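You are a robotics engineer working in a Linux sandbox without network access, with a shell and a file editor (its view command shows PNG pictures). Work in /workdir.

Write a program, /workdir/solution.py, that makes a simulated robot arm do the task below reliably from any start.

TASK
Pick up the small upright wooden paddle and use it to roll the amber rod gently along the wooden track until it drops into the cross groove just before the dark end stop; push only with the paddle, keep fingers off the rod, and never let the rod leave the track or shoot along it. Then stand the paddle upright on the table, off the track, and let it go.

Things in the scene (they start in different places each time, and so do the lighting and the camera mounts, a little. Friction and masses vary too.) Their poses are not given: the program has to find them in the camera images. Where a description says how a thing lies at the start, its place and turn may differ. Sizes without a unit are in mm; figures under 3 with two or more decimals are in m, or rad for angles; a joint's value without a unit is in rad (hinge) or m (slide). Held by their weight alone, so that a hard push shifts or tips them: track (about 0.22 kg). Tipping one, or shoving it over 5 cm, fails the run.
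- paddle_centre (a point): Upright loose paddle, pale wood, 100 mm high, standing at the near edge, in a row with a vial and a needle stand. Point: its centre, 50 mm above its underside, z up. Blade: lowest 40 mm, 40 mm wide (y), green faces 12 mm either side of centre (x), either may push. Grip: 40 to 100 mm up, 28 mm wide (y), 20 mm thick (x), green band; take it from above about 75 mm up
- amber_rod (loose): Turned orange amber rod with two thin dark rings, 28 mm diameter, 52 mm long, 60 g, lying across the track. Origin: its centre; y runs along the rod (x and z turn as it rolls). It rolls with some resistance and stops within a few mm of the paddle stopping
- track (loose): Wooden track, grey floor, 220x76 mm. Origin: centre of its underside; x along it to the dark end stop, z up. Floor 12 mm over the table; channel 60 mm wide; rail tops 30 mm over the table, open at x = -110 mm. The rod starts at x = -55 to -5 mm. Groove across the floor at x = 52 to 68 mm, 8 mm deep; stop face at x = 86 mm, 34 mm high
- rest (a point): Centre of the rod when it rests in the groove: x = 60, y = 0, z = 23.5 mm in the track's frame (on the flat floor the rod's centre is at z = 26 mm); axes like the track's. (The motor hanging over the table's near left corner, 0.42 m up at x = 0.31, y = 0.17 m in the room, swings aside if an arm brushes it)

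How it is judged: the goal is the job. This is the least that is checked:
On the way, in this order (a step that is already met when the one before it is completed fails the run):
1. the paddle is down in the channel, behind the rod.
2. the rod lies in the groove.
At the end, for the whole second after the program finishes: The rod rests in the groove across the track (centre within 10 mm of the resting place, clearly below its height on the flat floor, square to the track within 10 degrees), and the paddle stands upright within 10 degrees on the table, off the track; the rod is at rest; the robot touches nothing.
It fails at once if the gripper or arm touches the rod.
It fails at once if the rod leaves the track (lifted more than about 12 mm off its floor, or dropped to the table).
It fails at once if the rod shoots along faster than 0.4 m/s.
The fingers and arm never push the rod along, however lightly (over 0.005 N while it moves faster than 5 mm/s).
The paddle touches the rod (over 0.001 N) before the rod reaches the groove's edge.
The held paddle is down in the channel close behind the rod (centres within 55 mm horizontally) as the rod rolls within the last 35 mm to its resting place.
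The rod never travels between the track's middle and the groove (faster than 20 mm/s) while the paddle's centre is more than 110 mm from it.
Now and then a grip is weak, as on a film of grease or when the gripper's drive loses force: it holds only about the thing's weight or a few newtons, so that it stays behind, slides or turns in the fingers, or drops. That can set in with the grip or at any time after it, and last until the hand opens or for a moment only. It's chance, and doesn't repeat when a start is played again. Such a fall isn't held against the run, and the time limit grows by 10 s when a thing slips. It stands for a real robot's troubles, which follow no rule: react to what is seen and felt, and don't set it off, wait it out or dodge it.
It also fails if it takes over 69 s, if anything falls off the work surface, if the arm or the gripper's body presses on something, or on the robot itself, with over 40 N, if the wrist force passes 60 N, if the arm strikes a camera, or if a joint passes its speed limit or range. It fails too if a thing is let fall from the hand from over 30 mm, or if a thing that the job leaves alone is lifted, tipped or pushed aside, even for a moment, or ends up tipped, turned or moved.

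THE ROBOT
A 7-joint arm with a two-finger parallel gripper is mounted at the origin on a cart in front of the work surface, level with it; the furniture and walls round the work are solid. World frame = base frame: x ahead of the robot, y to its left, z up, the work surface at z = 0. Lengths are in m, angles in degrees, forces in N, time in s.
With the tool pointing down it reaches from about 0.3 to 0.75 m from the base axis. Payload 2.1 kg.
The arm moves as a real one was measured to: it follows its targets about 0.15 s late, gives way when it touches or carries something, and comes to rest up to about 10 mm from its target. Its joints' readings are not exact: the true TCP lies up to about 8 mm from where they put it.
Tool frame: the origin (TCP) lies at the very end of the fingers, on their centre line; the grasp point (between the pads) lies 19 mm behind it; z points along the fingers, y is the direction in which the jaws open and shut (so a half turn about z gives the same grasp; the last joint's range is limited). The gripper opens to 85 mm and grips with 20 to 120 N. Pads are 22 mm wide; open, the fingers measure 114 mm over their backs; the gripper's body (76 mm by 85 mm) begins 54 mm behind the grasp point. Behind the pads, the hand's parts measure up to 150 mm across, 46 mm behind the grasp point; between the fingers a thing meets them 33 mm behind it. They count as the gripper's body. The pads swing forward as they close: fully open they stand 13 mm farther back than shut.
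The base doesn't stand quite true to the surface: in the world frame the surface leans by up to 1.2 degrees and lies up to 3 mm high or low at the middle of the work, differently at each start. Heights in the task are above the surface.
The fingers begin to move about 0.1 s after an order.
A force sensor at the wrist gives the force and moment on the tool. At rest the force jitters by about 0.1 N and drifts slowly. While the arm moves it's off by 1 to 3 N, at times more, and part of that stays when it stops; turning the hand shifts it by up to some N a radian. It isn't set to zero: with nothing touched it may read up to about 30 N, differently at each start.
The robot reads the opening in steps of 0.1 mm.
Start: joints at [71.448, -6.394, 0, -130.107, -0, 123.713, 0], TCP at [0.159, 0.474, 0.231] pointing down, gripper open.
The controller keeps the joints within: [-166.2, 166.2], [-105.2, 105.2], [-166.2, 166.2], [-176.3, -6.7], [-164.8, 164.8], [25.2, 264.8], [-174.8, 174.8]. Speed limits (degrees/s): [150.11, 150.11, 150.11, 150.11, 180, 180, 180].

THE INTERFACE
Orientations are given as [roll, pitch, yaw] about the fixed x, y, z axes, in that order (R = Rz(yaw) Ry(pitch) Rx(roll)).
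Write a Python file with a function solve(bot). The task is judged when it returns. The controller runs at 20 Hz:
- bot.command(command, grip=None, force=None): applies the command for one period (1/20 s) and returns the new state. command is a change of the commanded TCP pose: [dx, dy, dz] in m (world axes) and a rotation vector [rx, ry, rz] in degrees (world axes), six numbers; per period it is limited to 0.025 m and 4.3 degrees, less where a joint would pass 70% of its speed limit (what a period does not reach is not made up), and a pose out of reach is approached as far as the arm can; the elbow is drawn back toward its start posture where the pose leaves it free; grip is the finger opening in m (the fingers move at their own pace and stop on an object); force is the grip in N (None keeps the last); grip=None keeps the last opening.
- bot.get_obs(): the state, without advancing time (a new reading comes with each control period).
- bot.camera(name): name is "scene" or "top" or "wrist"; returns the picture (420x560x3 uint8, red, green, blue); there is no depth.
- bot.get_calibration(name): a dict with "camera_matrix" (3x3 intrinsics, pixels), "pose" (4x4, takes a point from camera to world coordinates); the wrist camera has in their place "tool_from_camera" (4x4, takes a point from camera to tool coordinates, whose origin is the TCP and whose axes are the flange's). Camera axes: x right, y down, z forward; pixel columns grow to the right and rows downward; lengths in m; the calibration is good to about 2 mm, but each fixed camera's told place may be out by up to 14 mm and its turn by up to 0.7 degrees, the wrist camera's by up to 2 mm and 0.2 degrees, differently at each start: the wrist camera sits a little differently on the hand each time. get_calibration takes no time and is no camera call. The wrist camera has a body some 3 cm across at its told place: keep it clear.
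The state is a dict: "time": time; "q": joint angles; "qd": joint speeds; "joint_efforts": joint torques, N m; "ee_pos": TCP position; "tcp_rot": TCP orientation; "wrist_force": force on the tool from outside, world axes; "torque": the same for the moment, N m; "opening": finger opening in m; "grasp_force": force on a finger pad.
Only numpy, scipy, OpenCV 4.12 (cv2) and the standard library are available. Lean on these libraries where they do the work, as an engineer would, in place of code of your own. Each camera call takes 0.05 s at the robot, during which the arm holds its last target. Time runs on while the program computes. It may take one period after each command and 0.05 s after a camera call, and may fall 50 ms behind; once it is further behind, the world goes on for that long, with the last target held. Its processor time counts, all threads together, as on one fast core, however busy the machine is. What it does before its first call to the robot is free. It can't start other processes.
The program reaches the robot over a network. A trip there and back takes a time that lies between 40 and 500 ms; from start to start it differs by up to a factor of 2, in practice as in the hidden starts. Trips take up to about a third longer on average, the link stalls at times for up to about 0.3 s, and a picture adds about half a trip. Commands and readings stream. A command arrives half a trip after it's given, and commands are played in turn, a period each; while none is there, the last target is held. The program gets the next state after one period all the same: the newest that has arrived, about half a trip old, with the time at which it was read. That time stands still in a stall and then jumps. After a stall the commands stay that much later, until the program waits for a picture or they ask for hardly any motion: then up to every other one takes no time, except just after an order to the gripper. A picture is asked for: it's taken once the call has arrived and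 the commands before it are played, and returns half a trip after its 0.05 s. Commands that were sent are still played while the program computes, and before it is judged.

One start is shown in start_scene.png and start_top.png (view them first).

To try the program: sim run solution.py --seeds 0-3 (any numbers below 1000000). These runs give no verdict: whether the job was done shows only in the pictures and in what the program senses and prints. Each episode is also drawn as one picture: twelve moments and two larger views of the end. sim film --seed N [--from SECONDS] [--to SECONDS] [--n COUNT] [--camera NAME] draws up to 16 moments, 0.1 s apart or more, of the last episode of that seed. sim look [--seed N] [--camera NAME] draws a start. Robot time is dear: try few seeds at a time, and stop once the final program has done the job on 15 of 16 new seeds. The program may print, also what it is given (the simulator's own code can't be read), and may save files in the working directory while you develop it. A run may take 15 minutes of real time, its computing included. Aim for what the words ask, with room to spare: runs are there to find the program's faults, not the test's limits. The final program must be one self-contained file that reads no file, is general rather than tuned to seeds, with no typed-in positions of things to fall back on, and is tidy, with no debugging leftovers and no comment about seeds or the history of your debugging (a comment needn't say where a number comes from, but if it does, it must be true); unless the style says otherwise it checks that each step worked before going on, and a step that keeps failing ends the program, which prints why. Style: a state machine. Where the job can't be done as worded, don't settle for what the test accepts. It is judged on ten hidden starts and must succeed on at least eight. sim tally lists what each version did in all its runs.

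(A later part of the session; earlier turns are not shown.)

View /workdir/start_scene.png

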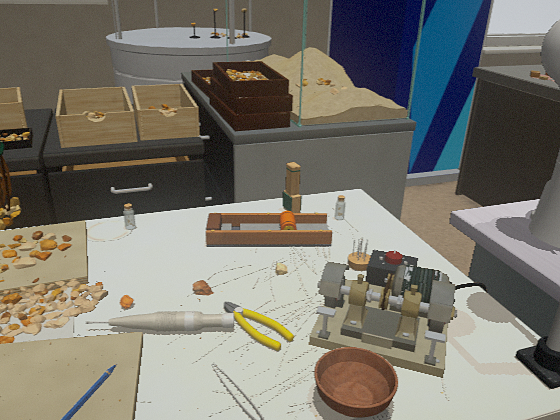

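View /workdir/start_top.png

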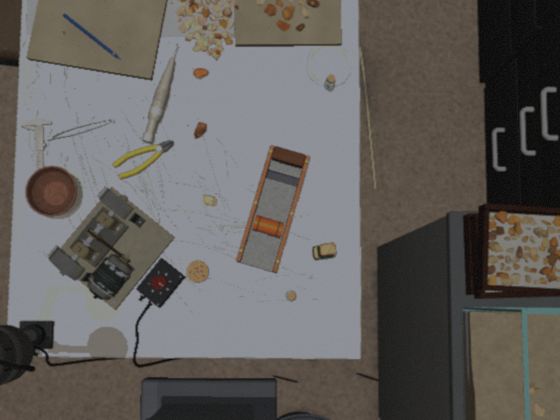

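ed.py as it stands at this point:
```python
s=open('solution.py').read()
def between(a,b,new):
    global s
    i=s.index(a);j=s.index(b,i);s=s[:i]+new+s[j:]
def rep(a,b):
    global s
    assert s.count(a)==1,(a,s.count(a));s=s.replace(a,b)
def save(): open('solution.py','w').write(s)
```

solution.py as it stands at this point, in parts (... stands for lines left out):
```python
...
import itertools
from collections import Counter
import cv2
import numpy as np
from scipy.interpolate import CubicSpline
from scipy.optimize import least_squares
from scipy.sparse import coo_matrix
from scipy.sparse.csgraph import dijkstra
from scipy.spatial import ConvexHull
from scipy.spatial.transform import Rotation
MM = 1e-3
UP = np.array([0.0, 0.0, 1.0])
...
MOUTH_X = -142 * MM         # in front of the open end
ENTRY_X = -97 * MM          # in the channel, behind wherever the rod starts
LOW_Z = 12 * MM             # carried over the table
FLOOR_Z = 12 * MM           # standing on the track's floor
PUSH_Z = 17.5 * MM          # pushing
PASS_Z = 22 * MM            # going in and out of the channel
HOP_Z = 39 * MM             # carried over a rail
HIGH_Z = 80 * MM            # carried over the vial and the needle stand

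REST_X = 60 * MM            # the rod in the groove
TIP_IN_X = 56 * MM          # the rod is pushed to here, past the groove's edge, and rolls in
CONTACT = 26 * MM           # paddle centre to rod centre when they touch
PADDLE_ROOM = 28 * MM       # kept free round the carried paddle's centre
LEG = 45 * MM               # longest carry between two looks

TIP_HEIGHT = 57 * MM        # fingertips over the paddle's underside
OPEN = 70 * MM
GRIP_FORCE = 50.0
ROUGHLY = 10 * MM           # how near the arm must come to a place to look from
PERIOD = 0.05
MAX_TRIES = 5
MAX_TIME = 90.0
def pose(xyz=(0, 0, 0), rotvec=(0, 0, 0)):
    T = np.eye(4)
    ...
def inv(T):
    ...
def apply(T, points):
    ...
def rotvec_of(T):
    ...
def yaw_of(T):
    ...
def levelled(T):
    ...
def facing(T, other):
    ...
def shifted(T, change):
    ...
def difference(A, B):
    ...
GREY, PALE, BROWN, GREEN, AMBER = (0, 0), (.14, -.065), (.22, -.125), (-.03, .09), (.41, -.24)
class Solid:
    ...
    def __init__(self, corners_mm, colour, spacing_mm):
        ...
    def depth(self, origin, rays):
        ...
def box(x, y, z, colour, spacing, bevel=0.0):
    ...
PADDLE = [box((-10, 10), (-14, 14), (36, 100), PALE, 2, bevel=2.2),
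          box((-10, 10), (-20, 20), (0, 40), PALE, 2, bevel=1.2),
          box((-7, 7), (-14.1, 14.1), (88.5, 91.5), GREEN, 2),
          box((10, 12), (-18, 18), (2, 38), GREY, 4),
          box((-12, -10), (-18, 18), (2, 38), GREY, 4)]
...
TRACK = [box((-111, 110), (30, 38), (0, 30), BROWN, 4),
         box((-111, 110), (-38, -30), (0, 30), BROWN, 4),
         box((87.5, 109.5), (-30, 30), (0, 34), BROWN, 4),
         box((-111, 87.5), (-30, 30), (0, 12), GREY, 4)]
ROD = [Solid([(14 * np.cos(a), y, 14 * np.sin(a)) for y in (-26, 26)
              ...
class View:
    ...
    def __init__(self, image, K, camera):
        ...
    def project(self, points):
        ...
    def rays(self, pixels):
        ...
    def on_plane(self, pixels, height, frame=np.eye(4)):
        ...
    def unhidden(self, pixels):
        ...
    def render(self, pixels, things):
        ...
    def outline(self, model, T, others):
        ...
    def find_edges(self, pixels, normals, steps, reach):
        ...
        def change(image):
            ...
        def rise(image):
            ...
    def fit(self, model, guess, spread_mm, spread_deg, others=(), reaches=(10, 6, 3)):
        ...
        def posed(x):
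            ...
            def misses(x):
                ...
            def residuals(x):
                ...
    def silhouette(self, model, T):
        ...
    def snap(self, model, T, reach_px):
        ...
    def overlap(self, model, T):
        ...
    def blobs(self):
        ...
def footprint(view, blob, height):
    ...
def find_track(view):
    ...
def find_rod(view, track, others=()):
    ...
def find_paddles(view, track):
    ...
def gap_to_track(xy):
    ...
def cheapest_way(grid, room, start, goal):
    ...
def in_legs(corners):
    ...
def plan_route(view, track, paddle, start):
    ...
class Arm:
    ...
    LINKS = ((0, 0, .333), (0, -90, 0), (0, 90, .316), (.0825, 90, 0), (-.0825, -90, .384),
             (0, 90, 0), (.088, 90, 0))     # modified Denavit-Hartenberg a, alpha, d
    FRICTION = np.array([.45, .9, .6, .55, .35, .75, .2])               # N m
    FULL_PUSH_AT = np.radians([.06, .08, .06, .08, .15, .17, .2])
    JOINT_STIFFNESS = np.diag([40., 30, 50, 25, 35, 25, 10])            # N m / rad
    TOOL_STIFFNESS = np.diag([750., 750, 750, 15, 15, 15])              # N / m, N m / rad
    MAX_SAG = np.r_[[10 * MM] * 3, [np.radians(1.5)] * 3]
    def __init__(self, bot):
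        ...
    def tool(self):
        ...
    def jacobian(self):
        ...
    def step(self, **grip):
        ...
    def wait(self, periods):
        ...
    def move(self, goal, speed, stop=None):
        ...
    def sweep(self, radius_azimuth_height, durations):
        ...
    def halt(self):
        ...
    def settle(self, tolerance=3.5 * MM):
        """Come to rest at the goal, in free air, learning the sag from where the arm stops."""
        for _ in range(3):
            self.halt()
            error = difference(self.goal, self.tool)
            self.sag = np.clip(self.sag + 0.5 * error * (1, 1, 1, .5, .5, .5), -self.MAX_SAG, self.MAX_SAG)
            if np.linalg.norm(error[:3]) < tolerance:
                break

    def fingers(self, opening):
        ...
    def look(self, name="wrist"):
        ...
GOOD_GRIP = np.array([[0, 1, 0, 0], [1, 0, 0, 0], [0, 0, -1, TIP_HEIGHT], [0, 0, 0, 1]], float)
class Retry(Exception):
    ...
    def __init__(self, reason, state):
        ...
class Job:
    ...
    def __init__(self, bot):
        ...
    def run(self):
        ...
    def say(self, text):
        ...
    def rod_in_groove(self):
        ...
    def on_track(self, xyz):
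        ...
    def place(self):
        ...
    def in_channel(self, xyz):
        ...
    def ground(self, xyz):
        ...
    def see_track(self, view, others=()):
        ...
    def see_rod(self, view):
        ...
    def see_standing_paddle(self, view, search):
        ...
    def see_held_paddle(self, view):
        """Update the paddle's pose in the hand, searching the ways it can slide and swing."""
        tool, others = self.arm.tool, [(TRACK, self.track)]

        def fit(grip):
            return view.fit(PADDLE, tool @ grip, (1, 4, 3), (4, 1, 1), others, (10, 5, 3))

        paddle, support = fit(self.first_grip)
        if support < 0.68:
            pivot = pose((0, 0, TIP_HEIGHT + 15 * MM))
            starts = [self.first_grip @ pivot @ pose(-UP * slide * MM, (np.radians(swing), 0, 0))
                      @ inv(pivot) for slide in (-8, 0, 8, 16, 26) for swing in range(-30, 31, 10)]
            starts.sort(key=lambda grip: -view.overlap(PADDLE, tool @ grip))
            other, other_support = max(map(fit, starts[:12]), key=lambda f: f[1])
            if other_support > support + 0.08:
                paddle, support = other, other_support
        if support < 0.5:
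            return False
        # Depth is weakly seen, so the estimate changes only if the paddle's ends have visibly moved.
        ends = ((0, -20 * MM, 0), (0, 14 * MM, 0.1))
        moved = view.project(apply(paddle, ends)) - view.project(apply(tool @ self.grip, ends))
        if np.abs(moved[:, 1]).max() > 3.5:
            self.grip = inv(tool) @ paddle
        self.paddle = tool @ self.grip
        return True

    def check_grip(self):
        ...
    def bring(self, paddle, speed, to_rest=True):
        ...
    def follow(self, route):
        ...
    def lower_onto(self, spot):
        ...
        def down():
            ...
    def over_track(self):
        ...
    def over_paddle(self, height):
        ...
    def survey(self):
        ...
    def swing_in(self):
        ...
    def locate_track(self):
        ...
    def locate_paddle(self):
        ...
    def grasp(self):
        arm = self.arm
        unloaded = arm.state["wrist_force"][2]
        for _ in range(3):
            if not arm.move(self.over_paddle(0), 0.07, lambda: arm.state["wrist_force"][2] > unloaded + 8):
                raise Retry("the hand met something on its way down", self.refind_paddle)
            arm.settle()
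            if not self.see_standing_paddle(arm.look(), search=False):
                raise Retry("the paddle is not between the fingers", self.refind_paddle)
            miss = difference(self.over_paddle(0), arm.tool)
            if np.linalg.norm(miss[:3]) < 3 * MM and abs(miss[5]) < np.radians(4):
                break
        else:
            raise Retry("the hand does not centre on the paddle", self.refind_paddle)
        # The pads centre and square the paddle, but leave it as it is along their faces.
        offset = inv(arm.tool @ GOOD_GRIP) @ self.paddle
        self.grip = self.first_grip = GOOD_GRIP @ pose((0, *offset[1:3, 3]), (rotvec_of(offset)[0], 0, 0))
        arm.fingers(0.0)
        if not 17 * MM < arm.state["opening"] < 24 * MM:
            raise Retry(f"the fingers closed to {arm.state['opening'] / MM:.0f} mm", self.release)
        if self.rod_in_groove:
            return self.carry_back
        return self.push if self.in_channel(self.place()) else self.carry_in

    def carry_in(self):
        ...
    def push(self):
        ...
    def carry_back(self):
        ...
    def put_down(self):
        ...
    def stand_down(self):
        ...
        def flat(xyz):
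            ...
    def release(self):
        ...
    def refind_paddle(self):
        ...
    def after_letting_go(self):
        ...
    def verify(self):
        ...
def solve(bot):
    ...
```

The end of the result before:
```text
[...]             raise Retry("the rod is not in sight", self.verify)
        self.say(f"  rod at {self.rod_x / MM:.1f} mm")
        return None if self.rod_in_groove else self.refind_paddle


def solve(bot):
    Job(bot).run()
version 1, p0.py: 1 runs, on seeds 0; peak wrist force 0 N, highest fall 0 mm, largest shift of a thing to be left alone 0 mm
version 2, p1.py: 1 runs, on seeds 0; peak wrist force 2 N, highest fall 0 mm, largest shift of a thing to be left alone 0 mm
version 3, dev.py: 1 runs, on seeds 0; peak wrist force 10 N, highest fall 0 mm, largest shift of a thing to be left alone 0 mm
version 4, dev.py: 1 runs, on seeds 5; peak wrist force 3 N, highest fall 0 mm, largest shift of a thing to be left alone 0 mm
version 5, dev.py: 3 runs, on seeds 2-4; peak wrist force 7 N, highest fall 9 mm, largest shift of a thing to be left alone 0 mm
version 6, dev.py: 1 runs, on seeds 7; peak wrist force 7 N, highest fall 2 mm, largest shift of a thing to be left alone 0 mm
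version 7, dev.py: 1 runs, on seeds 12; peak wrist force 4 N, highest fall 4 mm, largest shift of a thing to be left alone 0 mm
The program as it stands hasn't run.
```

```bash
cd /workdir; python3 - <<'E'
from ed import *
rep("""            if not arm.move(self.over_paddle(0), 0.07, lambda: arm.state["wrist_force"][2] > unloaded + 8):
""","""            if not arm.move(self.over_paddle(0), 0.07, blocked):
""")
rep("""        unloaded = arm.state["wrist_force"][2]
        for _ in range(3):""","""        unloaded = arm.state["wrist_force"][2]

        def blocked():
            return arm.state["wrist_force"][2] > unloaded + 8

        for _ in range(3):""")
rep("""        self.grip = self.first_grip = GOOD_GRIP @ pose((0, *offset[1:3, 3]), (rotvec_of(offset)[0], 0, 0))
""","""        self.first_grip = GOOD_GRIP @ pose((0, *offset[1:3, 3]), (rotvec_of(offset)[0], 0, 0))
        self.grip = self.first_grip
""")
rep("""            self.sag = np.clip(self.sag + 0.5 * error * (1, 1, 1, .5, .5, .5), -self.MAX_SAG, self.MAX_SAG)""","""            self.sag += error * (.5, .5, .5, .25, .25, .25)
            self.sag = np.clip(self.sag, -self.MAX_SAG, self.MAX_SAG)""")
rep("# longest carry between two looks","# usual carry between two looks")
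rep("""        # Depth is weakly seen""","""        # Depth is weakly seen""")
save()
E
sed -n 326,632p solution.py; sim run solution.py --seeds 100-103
```

```text
    for blob in view.blobs():
        centre, length, width, heading = footprint(view, blob, 25 * MM)
        if 0.19 < length < 0.29 and 0.06 < width < 0.14:
            for turn in (0, np.pi):
                guess = view.snap(TRACK, pose((*centre, 0), UP * (heading + turn)), 20)
                fits.append(view.fit(TRACK, guess, (20, 20, 10), (.1, .1, 10), reaches=(6, 4, 2)))
    return max(fits, key=lambda fit: fit[1])


def find_rod(view, track, others=()):
    """The rod's pose in the track's frame, or None."""
    amber = (view.chroma[..., 0] > 0.27) & (view.light > 0.2)
    points = view.on_plane(np.argwhere(amber)[:, ::-1], 26 * MM, track)
    x = points[(np.abs(points[:, 1]) < 18 * MM) & (points[:, 0] > -0.11) & (points[:, 0] < 0.078), 0]
    if len(x) < 30:
        return None
    guess = track @ pose((np.median(x), 0, 25 * MM))
    rod, support = view.fit(ROD, guess, (8, 2, 1), (.1, .1, 5), [(TRACK, track), *others], (6, 3))
    return inv(track) @ rod if support > 0.35 else None


def find_paddles(view, track):
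    """Poses of an upright paddle in the top picture, the likeliest first."""
    fits = []
    for blob in view.blobs():
        centre, length, width, heading = footprint(view, blob, 60 * MM)
        near = np.linalg.norm(centre - apply(track, (-0.11, 0, 0))[:2]) < 0.30
        if near and 0.028 < length < 0.075 and 0.015 < width < 0.05:
            starts = [pose((*centre, track[2, 3]), UP * (heading + np.pi / 2 + turn))
                      for turn in (0, -0.5, 0.5)]
            tries = [view.fit(PADDLE, T, (8, 8, .5), (.1, .1, 20), reaches=(4, 2)) for T in starts]
            T, support = max(tries, key=lambda fit: fit[1])
            oblong = min(length / width, 1.4)       # the needle stand is round
            fits.append((support * view.overlap(PADDLE, T) * oblong, T))
    return [T for _, T in sorted(fits, key=lambda fit: -fit[0])]


# ---------------------------------------------------------------- route over the table

def gap_to_track(xy):
    """Distance from points in the track's frame to its footprint."""
    return np.linalg.norm(np.maximum(np.abs(xy) - (0.110, 0.038), 0), axis=-1)


def cheapest_way(grid, room, start, goal):
    """Corners of a way through a grid of points that keeps room round the paddle, or None."""
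    n = len(grid)
    points, room = grid.reshape(-1, 2), room.ravel()
    from_start = np.linalg.norm(points - start, axis=1)
    first, last = from_start.argmin(), np.linalg.norm(points - goal, axis=1).argmin()
    free = (room >= PADDLE_ROOM) | ((from_start < 30 * MM) & (room >= room[first]))
    cost = 1 + (np.maximum(45 * MM - room, 0) / (10 * MM)) ** 2

    inner = np.arange(n * n).reshape(n, n)[1:-1, 1:-1].ravel()
    moves = ((0, 1), (1, 0), (1, 1), (1, -1))
    a = np.tile(inner, len(moves))
    b = np.concatenate([inner + i * n + j for i, j in moves])
    weight = np.repeat(np.linalg.norm(moves, axis=1), len(inner)) * (cost[a] + cost[b])
    ok = free[a] & free[b]
    graph = coo_matrix((weight[ok], (a[ok], b[ok])), shape=(n * n, n * n)).tocsr()
    total, towards = dijkstra(graph, directed=False, indices=last, return_predecessors=True)
    if not np.isfinite(total[first]):
        return None
    way = [first]
    while way[-1] != last:
        way.append(towards[way[-1]])
    line = np.vstack([start, points[way[1:-1]], goal]).astype(np.float32)
    return cv2.approxPolyDP(line / MM, 4, False)[:, 0].astype(float) * MM


def in_legs(corners):
    points = [corners[0]]
    for a, b in zip(corners, corners[1:]):
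        points += list(np.linspace(a, b, int(np.linalg.norm(b - a) / LEG) + 2)[1:])
    return np.array(points)


def plan_route(view, track, paddle, start):
    """Waypoints, in the track's frame, from above start into the channel, clear of all but the
    track and the paddle in the top picture: through the open end if that is near, else over a rail,
    else over everything."""
    cell = 4 * MM
    axis = np.arange(-80, 81) * cell
    grid = np.dstack(np.meshgrid(axis + MOUTH_X, axis, indexing="ij"))
    things = ((np.abs(view.chroma).max(axis=2) > 0.075) | (view.light < 0.33)).astype(np.uint8)
    things = cv2.morphologyEx(things, cv2.MORPH_OPEN, np.ones((2, 2), np.uint8))
    for model, T in ((PADDLE, paddle), (TRACK, track)):
        outline = cv2.convexHull(cv2.findNonZero(view.silhouette(model, T)))
        cv2.fillConvexPoly(things, outline, 0)
        cv2.polylines(things, [outline], True, 0, 8)
    things = cv2.dilate(things, np.ones((5, 5), np.uint8))
    pixels = view.project(apply(track, np.dstack([grid, np.full(grid.shape[:2], 25 * MM)])))
    taken = cv2.remap(things, pixels.astype(np.float32), None, cv2.INTER_NEAREST, borderValue=1)
    room = cv2.distanceTransform(1 - taken, cv2.DIST_L2, 5) * cell

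    way = cheapest_way(grid, np.minimum(room, gap_to_track(grid)), start, (MOUTH_X, 0))
    if way is not None and np.linalg.norm(np.diff(way, axis=0), axis=1).sum() < 0.26:
        route = [(*xy, LOW_Z) for xy in in_legs(way)[:-1]] + [(MOUTH_X, 0, PASS_Z)]
    else:
        to_rod = np.hypot(np.maximum(-66 * MM - grid[..., 0], 0),
                          np.maximum(np.abs(grid[..., 1]) - 26 * MM, 0))
        way = cheapest_way(grid, np.minimum(room, to_rod), start, (ENTRY_X, 0))
        if way is None:
            route = [(*start, LOW_Z), (*start, HIGH_Z), (ENTRY_X, 0, HIGH_Z)]
        else:
            way = in_legs(way)
            rise = max(np.argmax(gap_to_track(way) < 33 * MM) - 1, 0)
            route = [(*xy, LOW_Z) for xy in way[:rise + 1]] + [(*xy, HOP_Z) for xy in way[rise:]]
    return np.array(route + [(ENTRY_X, 0, PASS_Z)])


# ---------------------------------------------------------------- arm

class Arm:
    """Smooth TCP moves. Friction stops each joint short of its target, so each is given a bounded
    extra push toward where it should be; what is left at rest is learnt as a sag."""

    LINKS = ((0, 0, .333), (0, -90, 0), (0, 90, .316), (.0825, 90, 0), (-.0825, -90, .384),
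             (0, 90, 0), (.088, 90, 0))     # modified Denavit-Hartenberg a, alpha, d
    FRICTION = np.array([.45, .9, .6, .55, .35, .75, .2])               # N m
    FULL_PUSH_AT = np.radians([.06, .08, .06, .08, .15, .17, .2])
    JOINT_STIFFNESS = np.diag([40., 30, 50, 25, 35, 25, 10])            # N m / rad
    TOOL_STIFFNESS = np.diag([750., 750, 750, 15, 15, 15])              # N / m, N m / rad
    MAX_SAG = np.r_[[10 * MM] * 3, [np.radians(1.5)] * 3]

    def __init__(self, bot):
        self.bot = bot
        self.state = bot.get_obs()
        self.goal = self.commanded = self.tool
        self.push = np.zeros(7)
        self.sag = np.zeros(6)

    @property
    def tool(self):
        turn = Rotation.from_euler("xyz", self.state["tcp_rot"], degrees=True)
        return pose(self.state["ee_pos"], turn.as_rotvec())

    def jacobian(self):
        T, axes, origins = np.eye(4), [], []
        for (a, alpha, d), q in zip(self.LINKS, np.radians(self.state["q"])):
            T = T @ pose((a, 0, 0), (np.radians(alpha), 0, 0)) @ pose(UP * d, UP * q)
            axes.append(T[:3, 2])
            origins.append(T[:3, 3])
        return np.c_[np.cross(axes, self.state["ee_pos"] - np.array(origins)), axes].T

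    def step(self, **grip):
        J = self.jacobian()
        short = np.linalg.pinv(J, 1e-2) @ difference(self.goal, self.tool)
        self.push += 0.5 * (self.FRICTION * np.clip(short / self.FULL_PUSH_AT, -1, 1) - self.push)
        stiffness = self.JOINT_STIFFNESS + J.T @ self.TOOL_STIFFNESS @ J
        target = shifted(self.goal, J @ np.linalg.solve(stiffness, self.push) + self.sag)
        change = difference(target, self.commanded)
        self.state = self.bot.command(np.r_[change[:3], np.degrees(change[3:])], **grip)
        self.commanded = target

    def wait(self, periods):
        for _ in range(periods):
            self.step()

    def move(self, goal, speed, stop=None):
        """Go straight to a pose at the given mean speed. False if stop() cut the move short."""
        start, change = self.goal, difference(goal, self.goal)
        distance, angle = np.linalg.norm(change[:3]), np.degrees(np.linalg.norm(change[3:]))
        n = int(max(distance / speed, angle / 45, 0.25) / PERIOD) + 1
        for i in range(1, n + 1):
            self.goal = shifted(start, change * (3 - 2 * i / n) * (i / n) ** 2)
            self.step()
            if stop and stop():
                return False
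        return True

    def sweep(self, radius_azimuth_height, durations):
        """Move through waypoints given round the base axis, without turning the hand."""
        start = self.goal
        x, y, z = start[:3, 3]
        knots = np.vstack([(np.hypot(x, y), np.arctan2(y, x), z), radius_azimuth_height])
        times = np.r_[0, np.cumsum(durations)]
        path = CubicSpline(times, knots, bc_type="clamped")
        for r, azimuth, z in path(np.linspace(0, times[-1], int(times[-1] / PERIOD) + 1)[1:]):
            self.goal = pose((r * np.cos(azimuth), r * np.sin(azimuth), z), rotvec_of(start))
            self.step()

    def halt(self):
        """Wait for the arm to stand still."""
        self.wait(5)
        for _ in range(20):
            before = self.state
            self.step()
            elapsed = self.state["time"] - before["time"]
            if np.linalg.norm(self.state["ee_pos"] - before["ee_pos"]) < 4 * MM * elapsed:
                break

    def settle(self, tolerance=3.5 * MM):
        """Come to rest at the goal, in free air, learning the sag from where the arm stops."""
        for _ in range(3):
            self.halt()
            error = difference(self.goal, self.tool)
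            self.sag += error * (.5, .5, .5, .25, .25, .25)
            self.sag = np.clip(self.sag, -self.MAX_SAG, self.MAX_SAG)
            if np.linalg.norm(error[:3]) < tolerance:
                break

    def fingers(self, opening):
        """Order an opening and wait until the fingers have stopped."""
        self.step(grip=opening, force=GRIP_FORCE)
        self.wait(4)
        readings = []
        for _ in range(40):
            self.step()
            readings.append((self.state["time"], self.state["opening"]))
            earlier = [width for time, width in readings if time < self.state["time"] - 0.12]
            if earlier and abs(earlier[-1] - self.state["opening"]) < 0.25 * MM:
                break

    def look(self, name="wrist"):
        image = self.bot.camera(name)
        self.state = self.bot.get_obs()
        told = self.bot.get_calibration(name)
        camera = self.tool @ told["tool_from_camera"] if name == "wrist" else told["pose"]
        return View(image, np.asarray(told["camera_matrix"]), np.asarray(camera))


# ---------------------------------------------------------------- the job

# The paddle in the tool's frame when well gripped: the jaws close on its broad sides, so the wrist
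# camera watches paddle and rod from beside the track.
GOOD_GRIP = np.array([[0, 1, 0, 0], [1, 0, 0, 0], [0, 0, -1, TIP_HEIGHT], [0, 0, 0, 1]], float)


class Retry(Exception):
    """A step did not work: why, and the state that deals with it."""

    def __init__(self, reason, state):
        super().__init__(reason)
        self.state = state


class Job:
    """The state machine. Each state is a method that returns the next state."""

    def __init__(self, bot):
        self.arm = Arm(bot)
        self.top = None             # the top picture, and the track and paddles found in it
        self.top_track = None
        self.candidates = []
        self.track = None           # the latest poses in the arm's world
        self.paddle = None
        self.table_spot = None      # where the paddle last stood on the table
        self.route = None
        self.rod_x = None
        self.grip = GOOD_GRIP       # the paddle in the tool's frame: now, and when it was gripped
        self.first_grip = GOOD_GRIP

    def run(self):
        state, failures = self.survey, Counter()
        while state:
            if self.arm.state["time"] > MAX_TIME:
                self.say("giving up: out of time")
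                return
            self.say(state.__name__)
            try:
                state = state()
            except Retry as retry:
                self.say(f"{state.__name__} failed: {retry}")
                failures[state.__name__] += 1
                if retry.state is None or failures[state.__name__] >= MAX_TRIES:
                    self.say(f"giving up: {retry}")
                    return
                state = retry.state
        self.say("done: the rod is in the groove and the paddle stands on the table")

    def say(self, text):
        print(f"{self.arm.state['time']:5.1f} s  {text}")

    # ------------------------------------------------------------ helpers

    @property
    def rod_in_groove(self):
        return self.rod_x is not None and abs(self.rod_x - REST_X) < 3 * MM

    def on_track(self, xyz):
        """An upright paddle pose, square to the track, at a point of the track's frame."""
        return levelled(self.track) @ pose(xyz)

    def place(self):
        """The paddle's point in the track's frame."""
        return apply(inv(levelled(self.track)), self.paddle[:3, 3])

    def in_channel(self, xyz):
        return abs(xyz[1]) < 15 * MM and -0.103 < xyz[0] < 0.11

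    def ground(self, xyz):
        """Height in the track's frame of what lies under a point: the floor, or the table."""
        if self.in_channel(xyz):
            return FLOOR_Z
        spot = apply(inv(levelled(self.track)), self.table_spot)
        to_track, to_spot = gap_to_track(xyz[:2]), np.linalg.norm(xyz[:2] - spot[:2])
        return spot[2] * to_track / (to_track + to_spot + 1e-9)

    def see_track(self, view, others=()):
        track, support = view.fit(TRACK, levelled(self.track), (2, 4, 3), (.5, .5, 2), others,
                                  (10, 5, 3))
        if support > 0.42:
            self.track = track
        return support > 0.42

    def see_rod(self, view):
seed 100: ran (33.97 s, 0.7 s of it while the program computed)
  peaks (forces smoothed over 0.04 s; joint_speed as a share of its limit): {'wrist_N': 3.12, 'joint_speed': 0.59}
  printed:
      0.0 s  survey
      0.1 s  swing_in
      4.6 s  locate_track
      5.9 s  locate_paddle
      7.8 s  grasp
     10.9 s  carry_in
     15.4 s  push
     16.7 s    paddle at -96.7 mm, rod at -4.8 mm
     18.4 s    paddle at -32.5 mm, rod at -4.0 mm
     20.7 s    paddle at 13.4 mm, rod at 44.0 mm
     22.4 s    paddle at 29.9 mm, rod at 59.6 mm
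     22.4 s  carry_back
     28.2 s  put_down
     29.4 s  release
     30.2 s  verify
     32.6 s    rod at 59.9 mm
     32.6 s  done: the rod is in the groove and the paddle stands on the table
seed 101: ran (36.48 s, 0.81 s of it while the program computed)
  peaks (forces smoothed over 0.04 s; joint_speed as a share of its limit): {'wrist_N': 4.65, 'joint_speed': 0.59}
  printed:
      0.0 s  survey
      0.1 s  swing_in
      4.6 s  locate_track
      6.0 s  locate_paddle
      8.2 s  grasp
     12.0 s  carry_in
     17.5 s  push
     18.4 s    paddle at -97.0 mm, rod at -40.1 mm
     19.5 s    paddle at -71.9 mm, rod at -43.1 mm
     21.7 s    paddle at -27.3 mm, rod at 3.0 mm
     23.8 s    paddle at 16.4 mm, rod at 48.1 mm
     25.0 s    paddle at 30.2 mm, rod at 58.8 mm
     25.0 s  carry_back
     30.2 s  put_down
     31.5 s  release
     32.6 s  verify
     35.1 s    rod at 59.3 mm
     35.1 s  done: the rod is in the groove and the paddle stands on the table
seed 102: ran (38.02 s, 0.88 s of it while the program computed)
  peaks (forces smoothed over 0.04 s; joint_speed as a share of its limit): {'wrist_N': 3.7, 'joint_speed': 0.54}
  printed:
      0.0 s  survey
      0.1 s  swing_in
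      4.7 s  locate_track
      5.8 s  locate_paddle
      8.3 s  grasp
     11.3 s  carry_in
     18.3 s  push
     19.5 s    paddle at -97.4 mm, rod at -19.9 mm
     21.5 s    paddle at -50.0 mm, rod at -19.4 mm
     23.7 s    paddle at -5.8 mm, rod at 24.3 mm
     24.9 s    paddle at 16.0 mm, rod at 48.5 mm
     26.1 s    paddle at 30.0 mm, rod at 59.7 mm
     26.1 s  carry_back
     32.0 s  put_down
     33.2 s  release
     34.0 s  verify
     36.7 s    rod at 59.9 mm
     36.7 s  done: the rod is in the groove and the paddle stands on the table
seed 103: ran (39.04 s, 0.7 s of it while the program computed)
  peaks (forces smoothed over 0.04 s; joint_speed as a share of its limit): {'wrist_N': 4.03, 'joint_speed': 0.47}
  printed:
      0.0 s  survey
      0.1 s  swing_in
      4.6 s  locate_track
      6.2 s  locate_paddle
      8.3 s  grasp
     12.8 s  carry_in
     20.2 s  push
     21.5 s    paddle at -98.8 mm, rod at -11.2 mm
     23.4 s    paddle at -41.0 mm, rod at -13.0 mm
     25.7 s    paddle at 4.2 mm, rod at 34.0 mm
     26.8 s    paddle at 16.4 mm, rod at 49.9 mm
     28.0 s    paddle at 30.3 mm, rod at 59.2 mm
     28.0 s  carry_back
     33.1 s  put_down
     34.3 s  release
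     35.2 s  verify
     37.7 s    rod at 59.6 mm
     37.7 s  done: the rod is in the groove and the paddle stands on the table
seed 100 drawn, picture: /workdir/pics/film_13_100.png
seed 101 drawn, picture: /workdir/pics/film_13_101.png
seed 102 drawn, picture: /workdir/pics/film_13_102.png
seed 103 drawn, picture: /workdir/pics/film_13_103.png
4 run
```

View /workdir/pics/film_13_103.png

```bash
cd /workdir; sim film --seed 103 --from 0.8 --to 3.8 --n 12 --camera top; sim tally | tail -2
```

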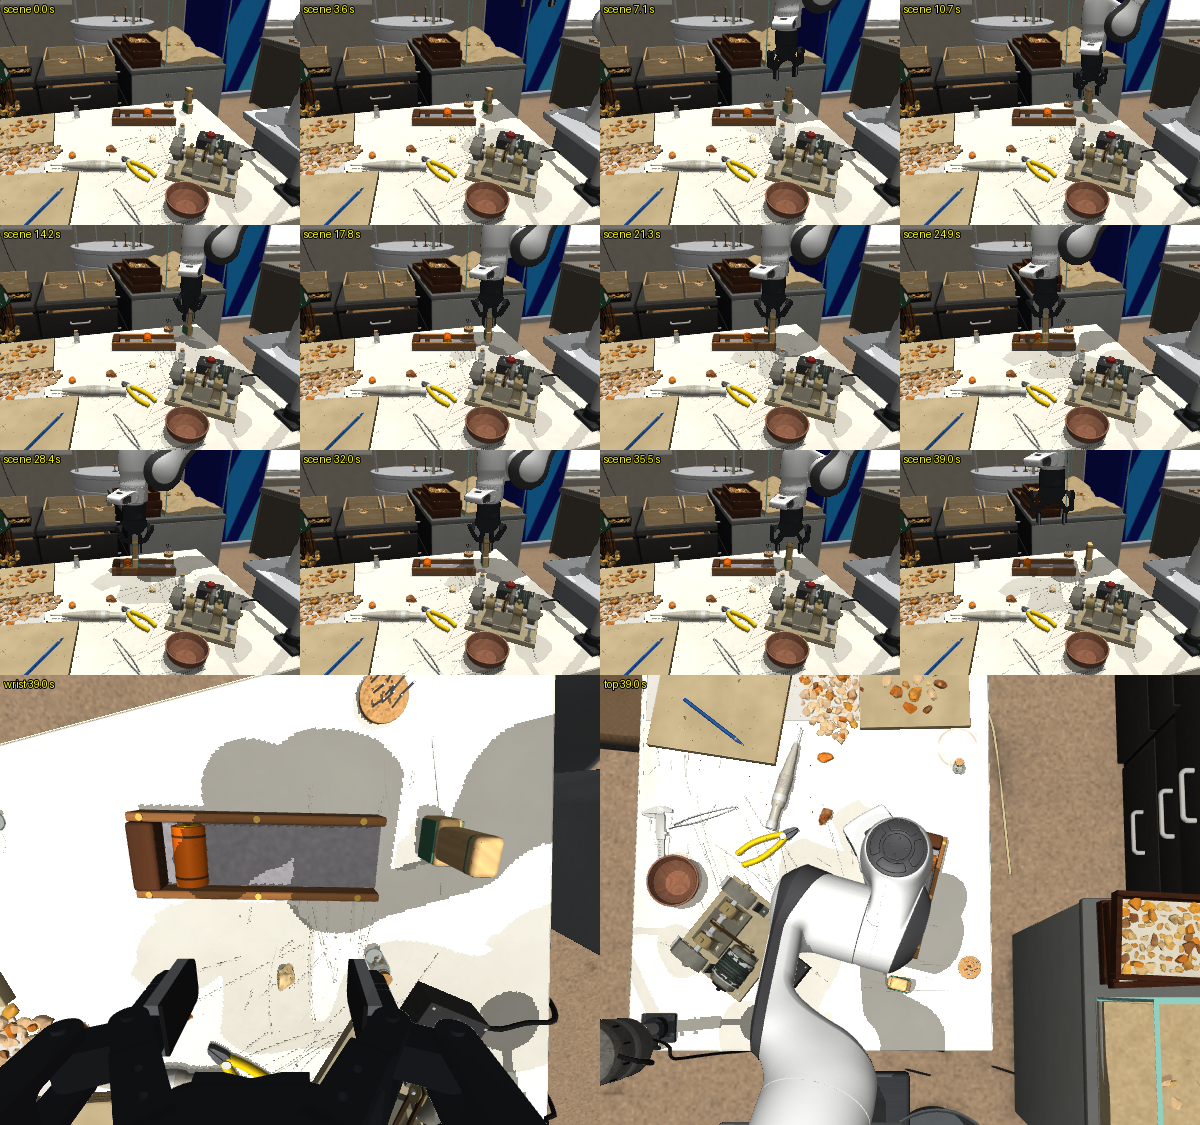

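```text
picture: /workdir/pics/part_0_103.png
version 7, dev.py: 1 runs, on seeds 12; peak wrist force 4 N, highest fall 4 mm, largest shift of a thing to be left alone 0 mm
version 8, solution.py as it stands: 4 runs, on seeds 100-103; peak wrist force 5 N, highest fall 0 mm, largest shift of a thing to be left alone 0 mm
```

View /workdir/pics/part_0_103.png

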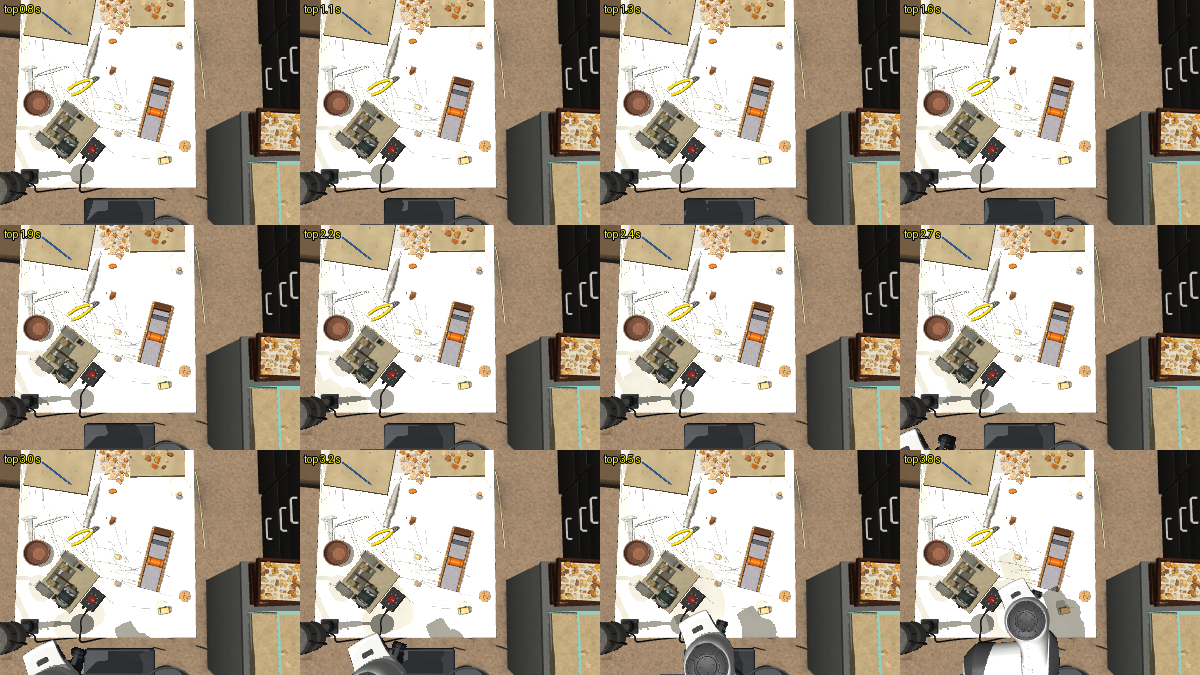

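```bash
cd /workdir; python3 - <<'E'
from ed import *
rep("-0.103 < xyz[0] < 0.11","-0.115 < xyz[0] < 0.11")
rep("self.sag += error * (.5, .5, .5, .25, .25, .25)","self.sag += np.clip(error, -self.MAX_SAG / 2, self.MAX_SAG / 2) * (.5, .5, .5, .25, .25, .25)")
save()
E
sim run solution.py --seeds 200-205 > f1.txt; grep -vE "s  (survey|swing_in|locate_track|locate_paddle|grasp|put_down|release|verify|carry_in|push|carry_back)$|printed" f1.txt
```

```text
seed 200: ran (41.67 s, 0.93 s of it while the program computed)
  peaks (forces smoothed over 0.04 s; joint_speed as a share of its limit): {'wrist_N': 3.07, 'joint_speed': 0.55}
     22.9 s    paddle at -96.2 mm, rod at -22.0 mm
     24.2 s    paddle at -52.9 mm, rod at -25.5 mm
     26.5 s    paddle at -7.2 mm, rod at 22.8 mm
     27.9 s    paddle at 16.8 mm, rod at 49.7 mm
     29.0 s    paddle at 30.5 mm, rod at 58.8 mm
     40.3 s    rod at 59.1 mm
     40.3 s  done: the rod is in the groove and the paddle stands on the table
seed 201: ran (35.65 s, 0.86 s of it while the program computed)
  peaks (forces smoothed over 0.04 s; joint_speed as a share of its limit): {'wrist_N': 4.17, 'joint_speed': 0.53}
     18.6 s    paddle at -97.5 mm, rod at -19.9 mm
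     20.4 s    paddle at -48.3 mm, rod at -13.6 mm
     22.8 s    paddle at -3.3 mm, rod at 25.6 mm
     24.0 s    paddle at 16.4 mm, rod at 49.8 mm
     25.2 s    paddle at 30.1 mm, rod at 59.4 mm
     34.3 s    rod at 59.4 mm
     34.3 s  done: the rod is in the groove and the paddle stands on the table
seed 202: ran (36.35 s, 1.01 s of it while the program computed)
  peaks (forces smoothed over 0.04 s; joint_speed as a share of its limit): {'wrist_N': 2.66, 'joint_speed': 0.55}
     18.6 s    paddle at -98.3 mm, rod at -39.0 mm
     19.8 s    paddle at -67.4 mm, rod at -35.3 mm
     22.2 s    paddle at -21.2 mm, rod at 9.2 mm
     24.3 s    paddle at 17.2 mm, rod at 49.5 mm
     25.5 s    paddle at 30.6 mm, rod at 59.6 mm
     35.0 s    rod at 59.8 mm
     35.0 s  done: the rod is in the groove and the paddle stands on the table
seed 203: ran (41.89 s, 0.82 s of it while the program computed)
  peaks (forces smoothed over 0.04 s; joint_speed as a share of its limit): {'wrist_N': 3.92, 'joint_speed': 0.54}
     21.9 s    paddle at -97.6 mm, rod at -38.7 mm
     23.0 s    paddle at -69.8 mm, rod at -41.0 mm
     25.5 s    paddle at -24.9 mm, rod at 4.1 mm
     27.6 s    paddle at 16.4 mm, rod at 48.0 mm
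     29.0 s    paddle at 30.2 mm, rod at 59.2 mm
     40.6 s    rod at 59.4 mm
     40.6 s  done: the rod is in the groove and the paddle stands on the table
seed 204: ran (38.27 s, 0.99 s of it while the program computed)
  peaks (forces smoothed over 0.04 s; joint_speed as a share of its limit): {'wrist_N': 4.15, 'joint_speed': 0.65}
     20.4 s    paddle at -98.7 mm, rod at -54.3 mm
     21.3 s    paddle at -86.0 mm, rod at -56.8 mm
     23.6 s    paddle at -39.7 mm, rod at -11.5 mm
     25.7 s    paddle at 6.2 mm, rod at 37.2 mm
     27.5 s    paddle at 30.6 mm, rod at 59.5 mm
     36.9 s    rod at 59.8 mm
     36.9 s  done: the rod is in the groove and the paddle stands on the table
seed 205: ran (39.64 s, 1.1 s of it while the program computed)
  peaks (forces smoothed over 0.04 s; joint_speed as a share of its limit): {'wrist_N': 3.29, 'joint_speed': 0.58}
     21.5 s    paddle at -94.8 mm, rod at -54.2 mm
     23.8 s    paddle at -47.4 mm, rod at -15.3 mm
     26.1 s    paddle at -0.4 mm, rod at 30.3 mm
     27.3 s    paddle at 17.4 mm, rod at 51.4 mm
     28.5 s    paddle at 30.7 mm, rod at 59.3 mm
     38.3 s    rod at 59.5 mm
     38.3 s  done: the rod is in the groove and the paddle stands on the table
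seed 200 drawn, picture: /workdir/pics/film_19_200.png
seed 201 drawn, picture: /workdir/pics/film_19_201.png
seed 202 drawn, picture: /workdir/pics/film_19_202.png
seed 203 drawn, picture: /workdir/pics/film_19_203.png
seed 204 drawn, picture: /workdir/pics/film_19_204.png
seed 205 drawn, picture: /workdir/pics/film_19_205.png
6 run
```

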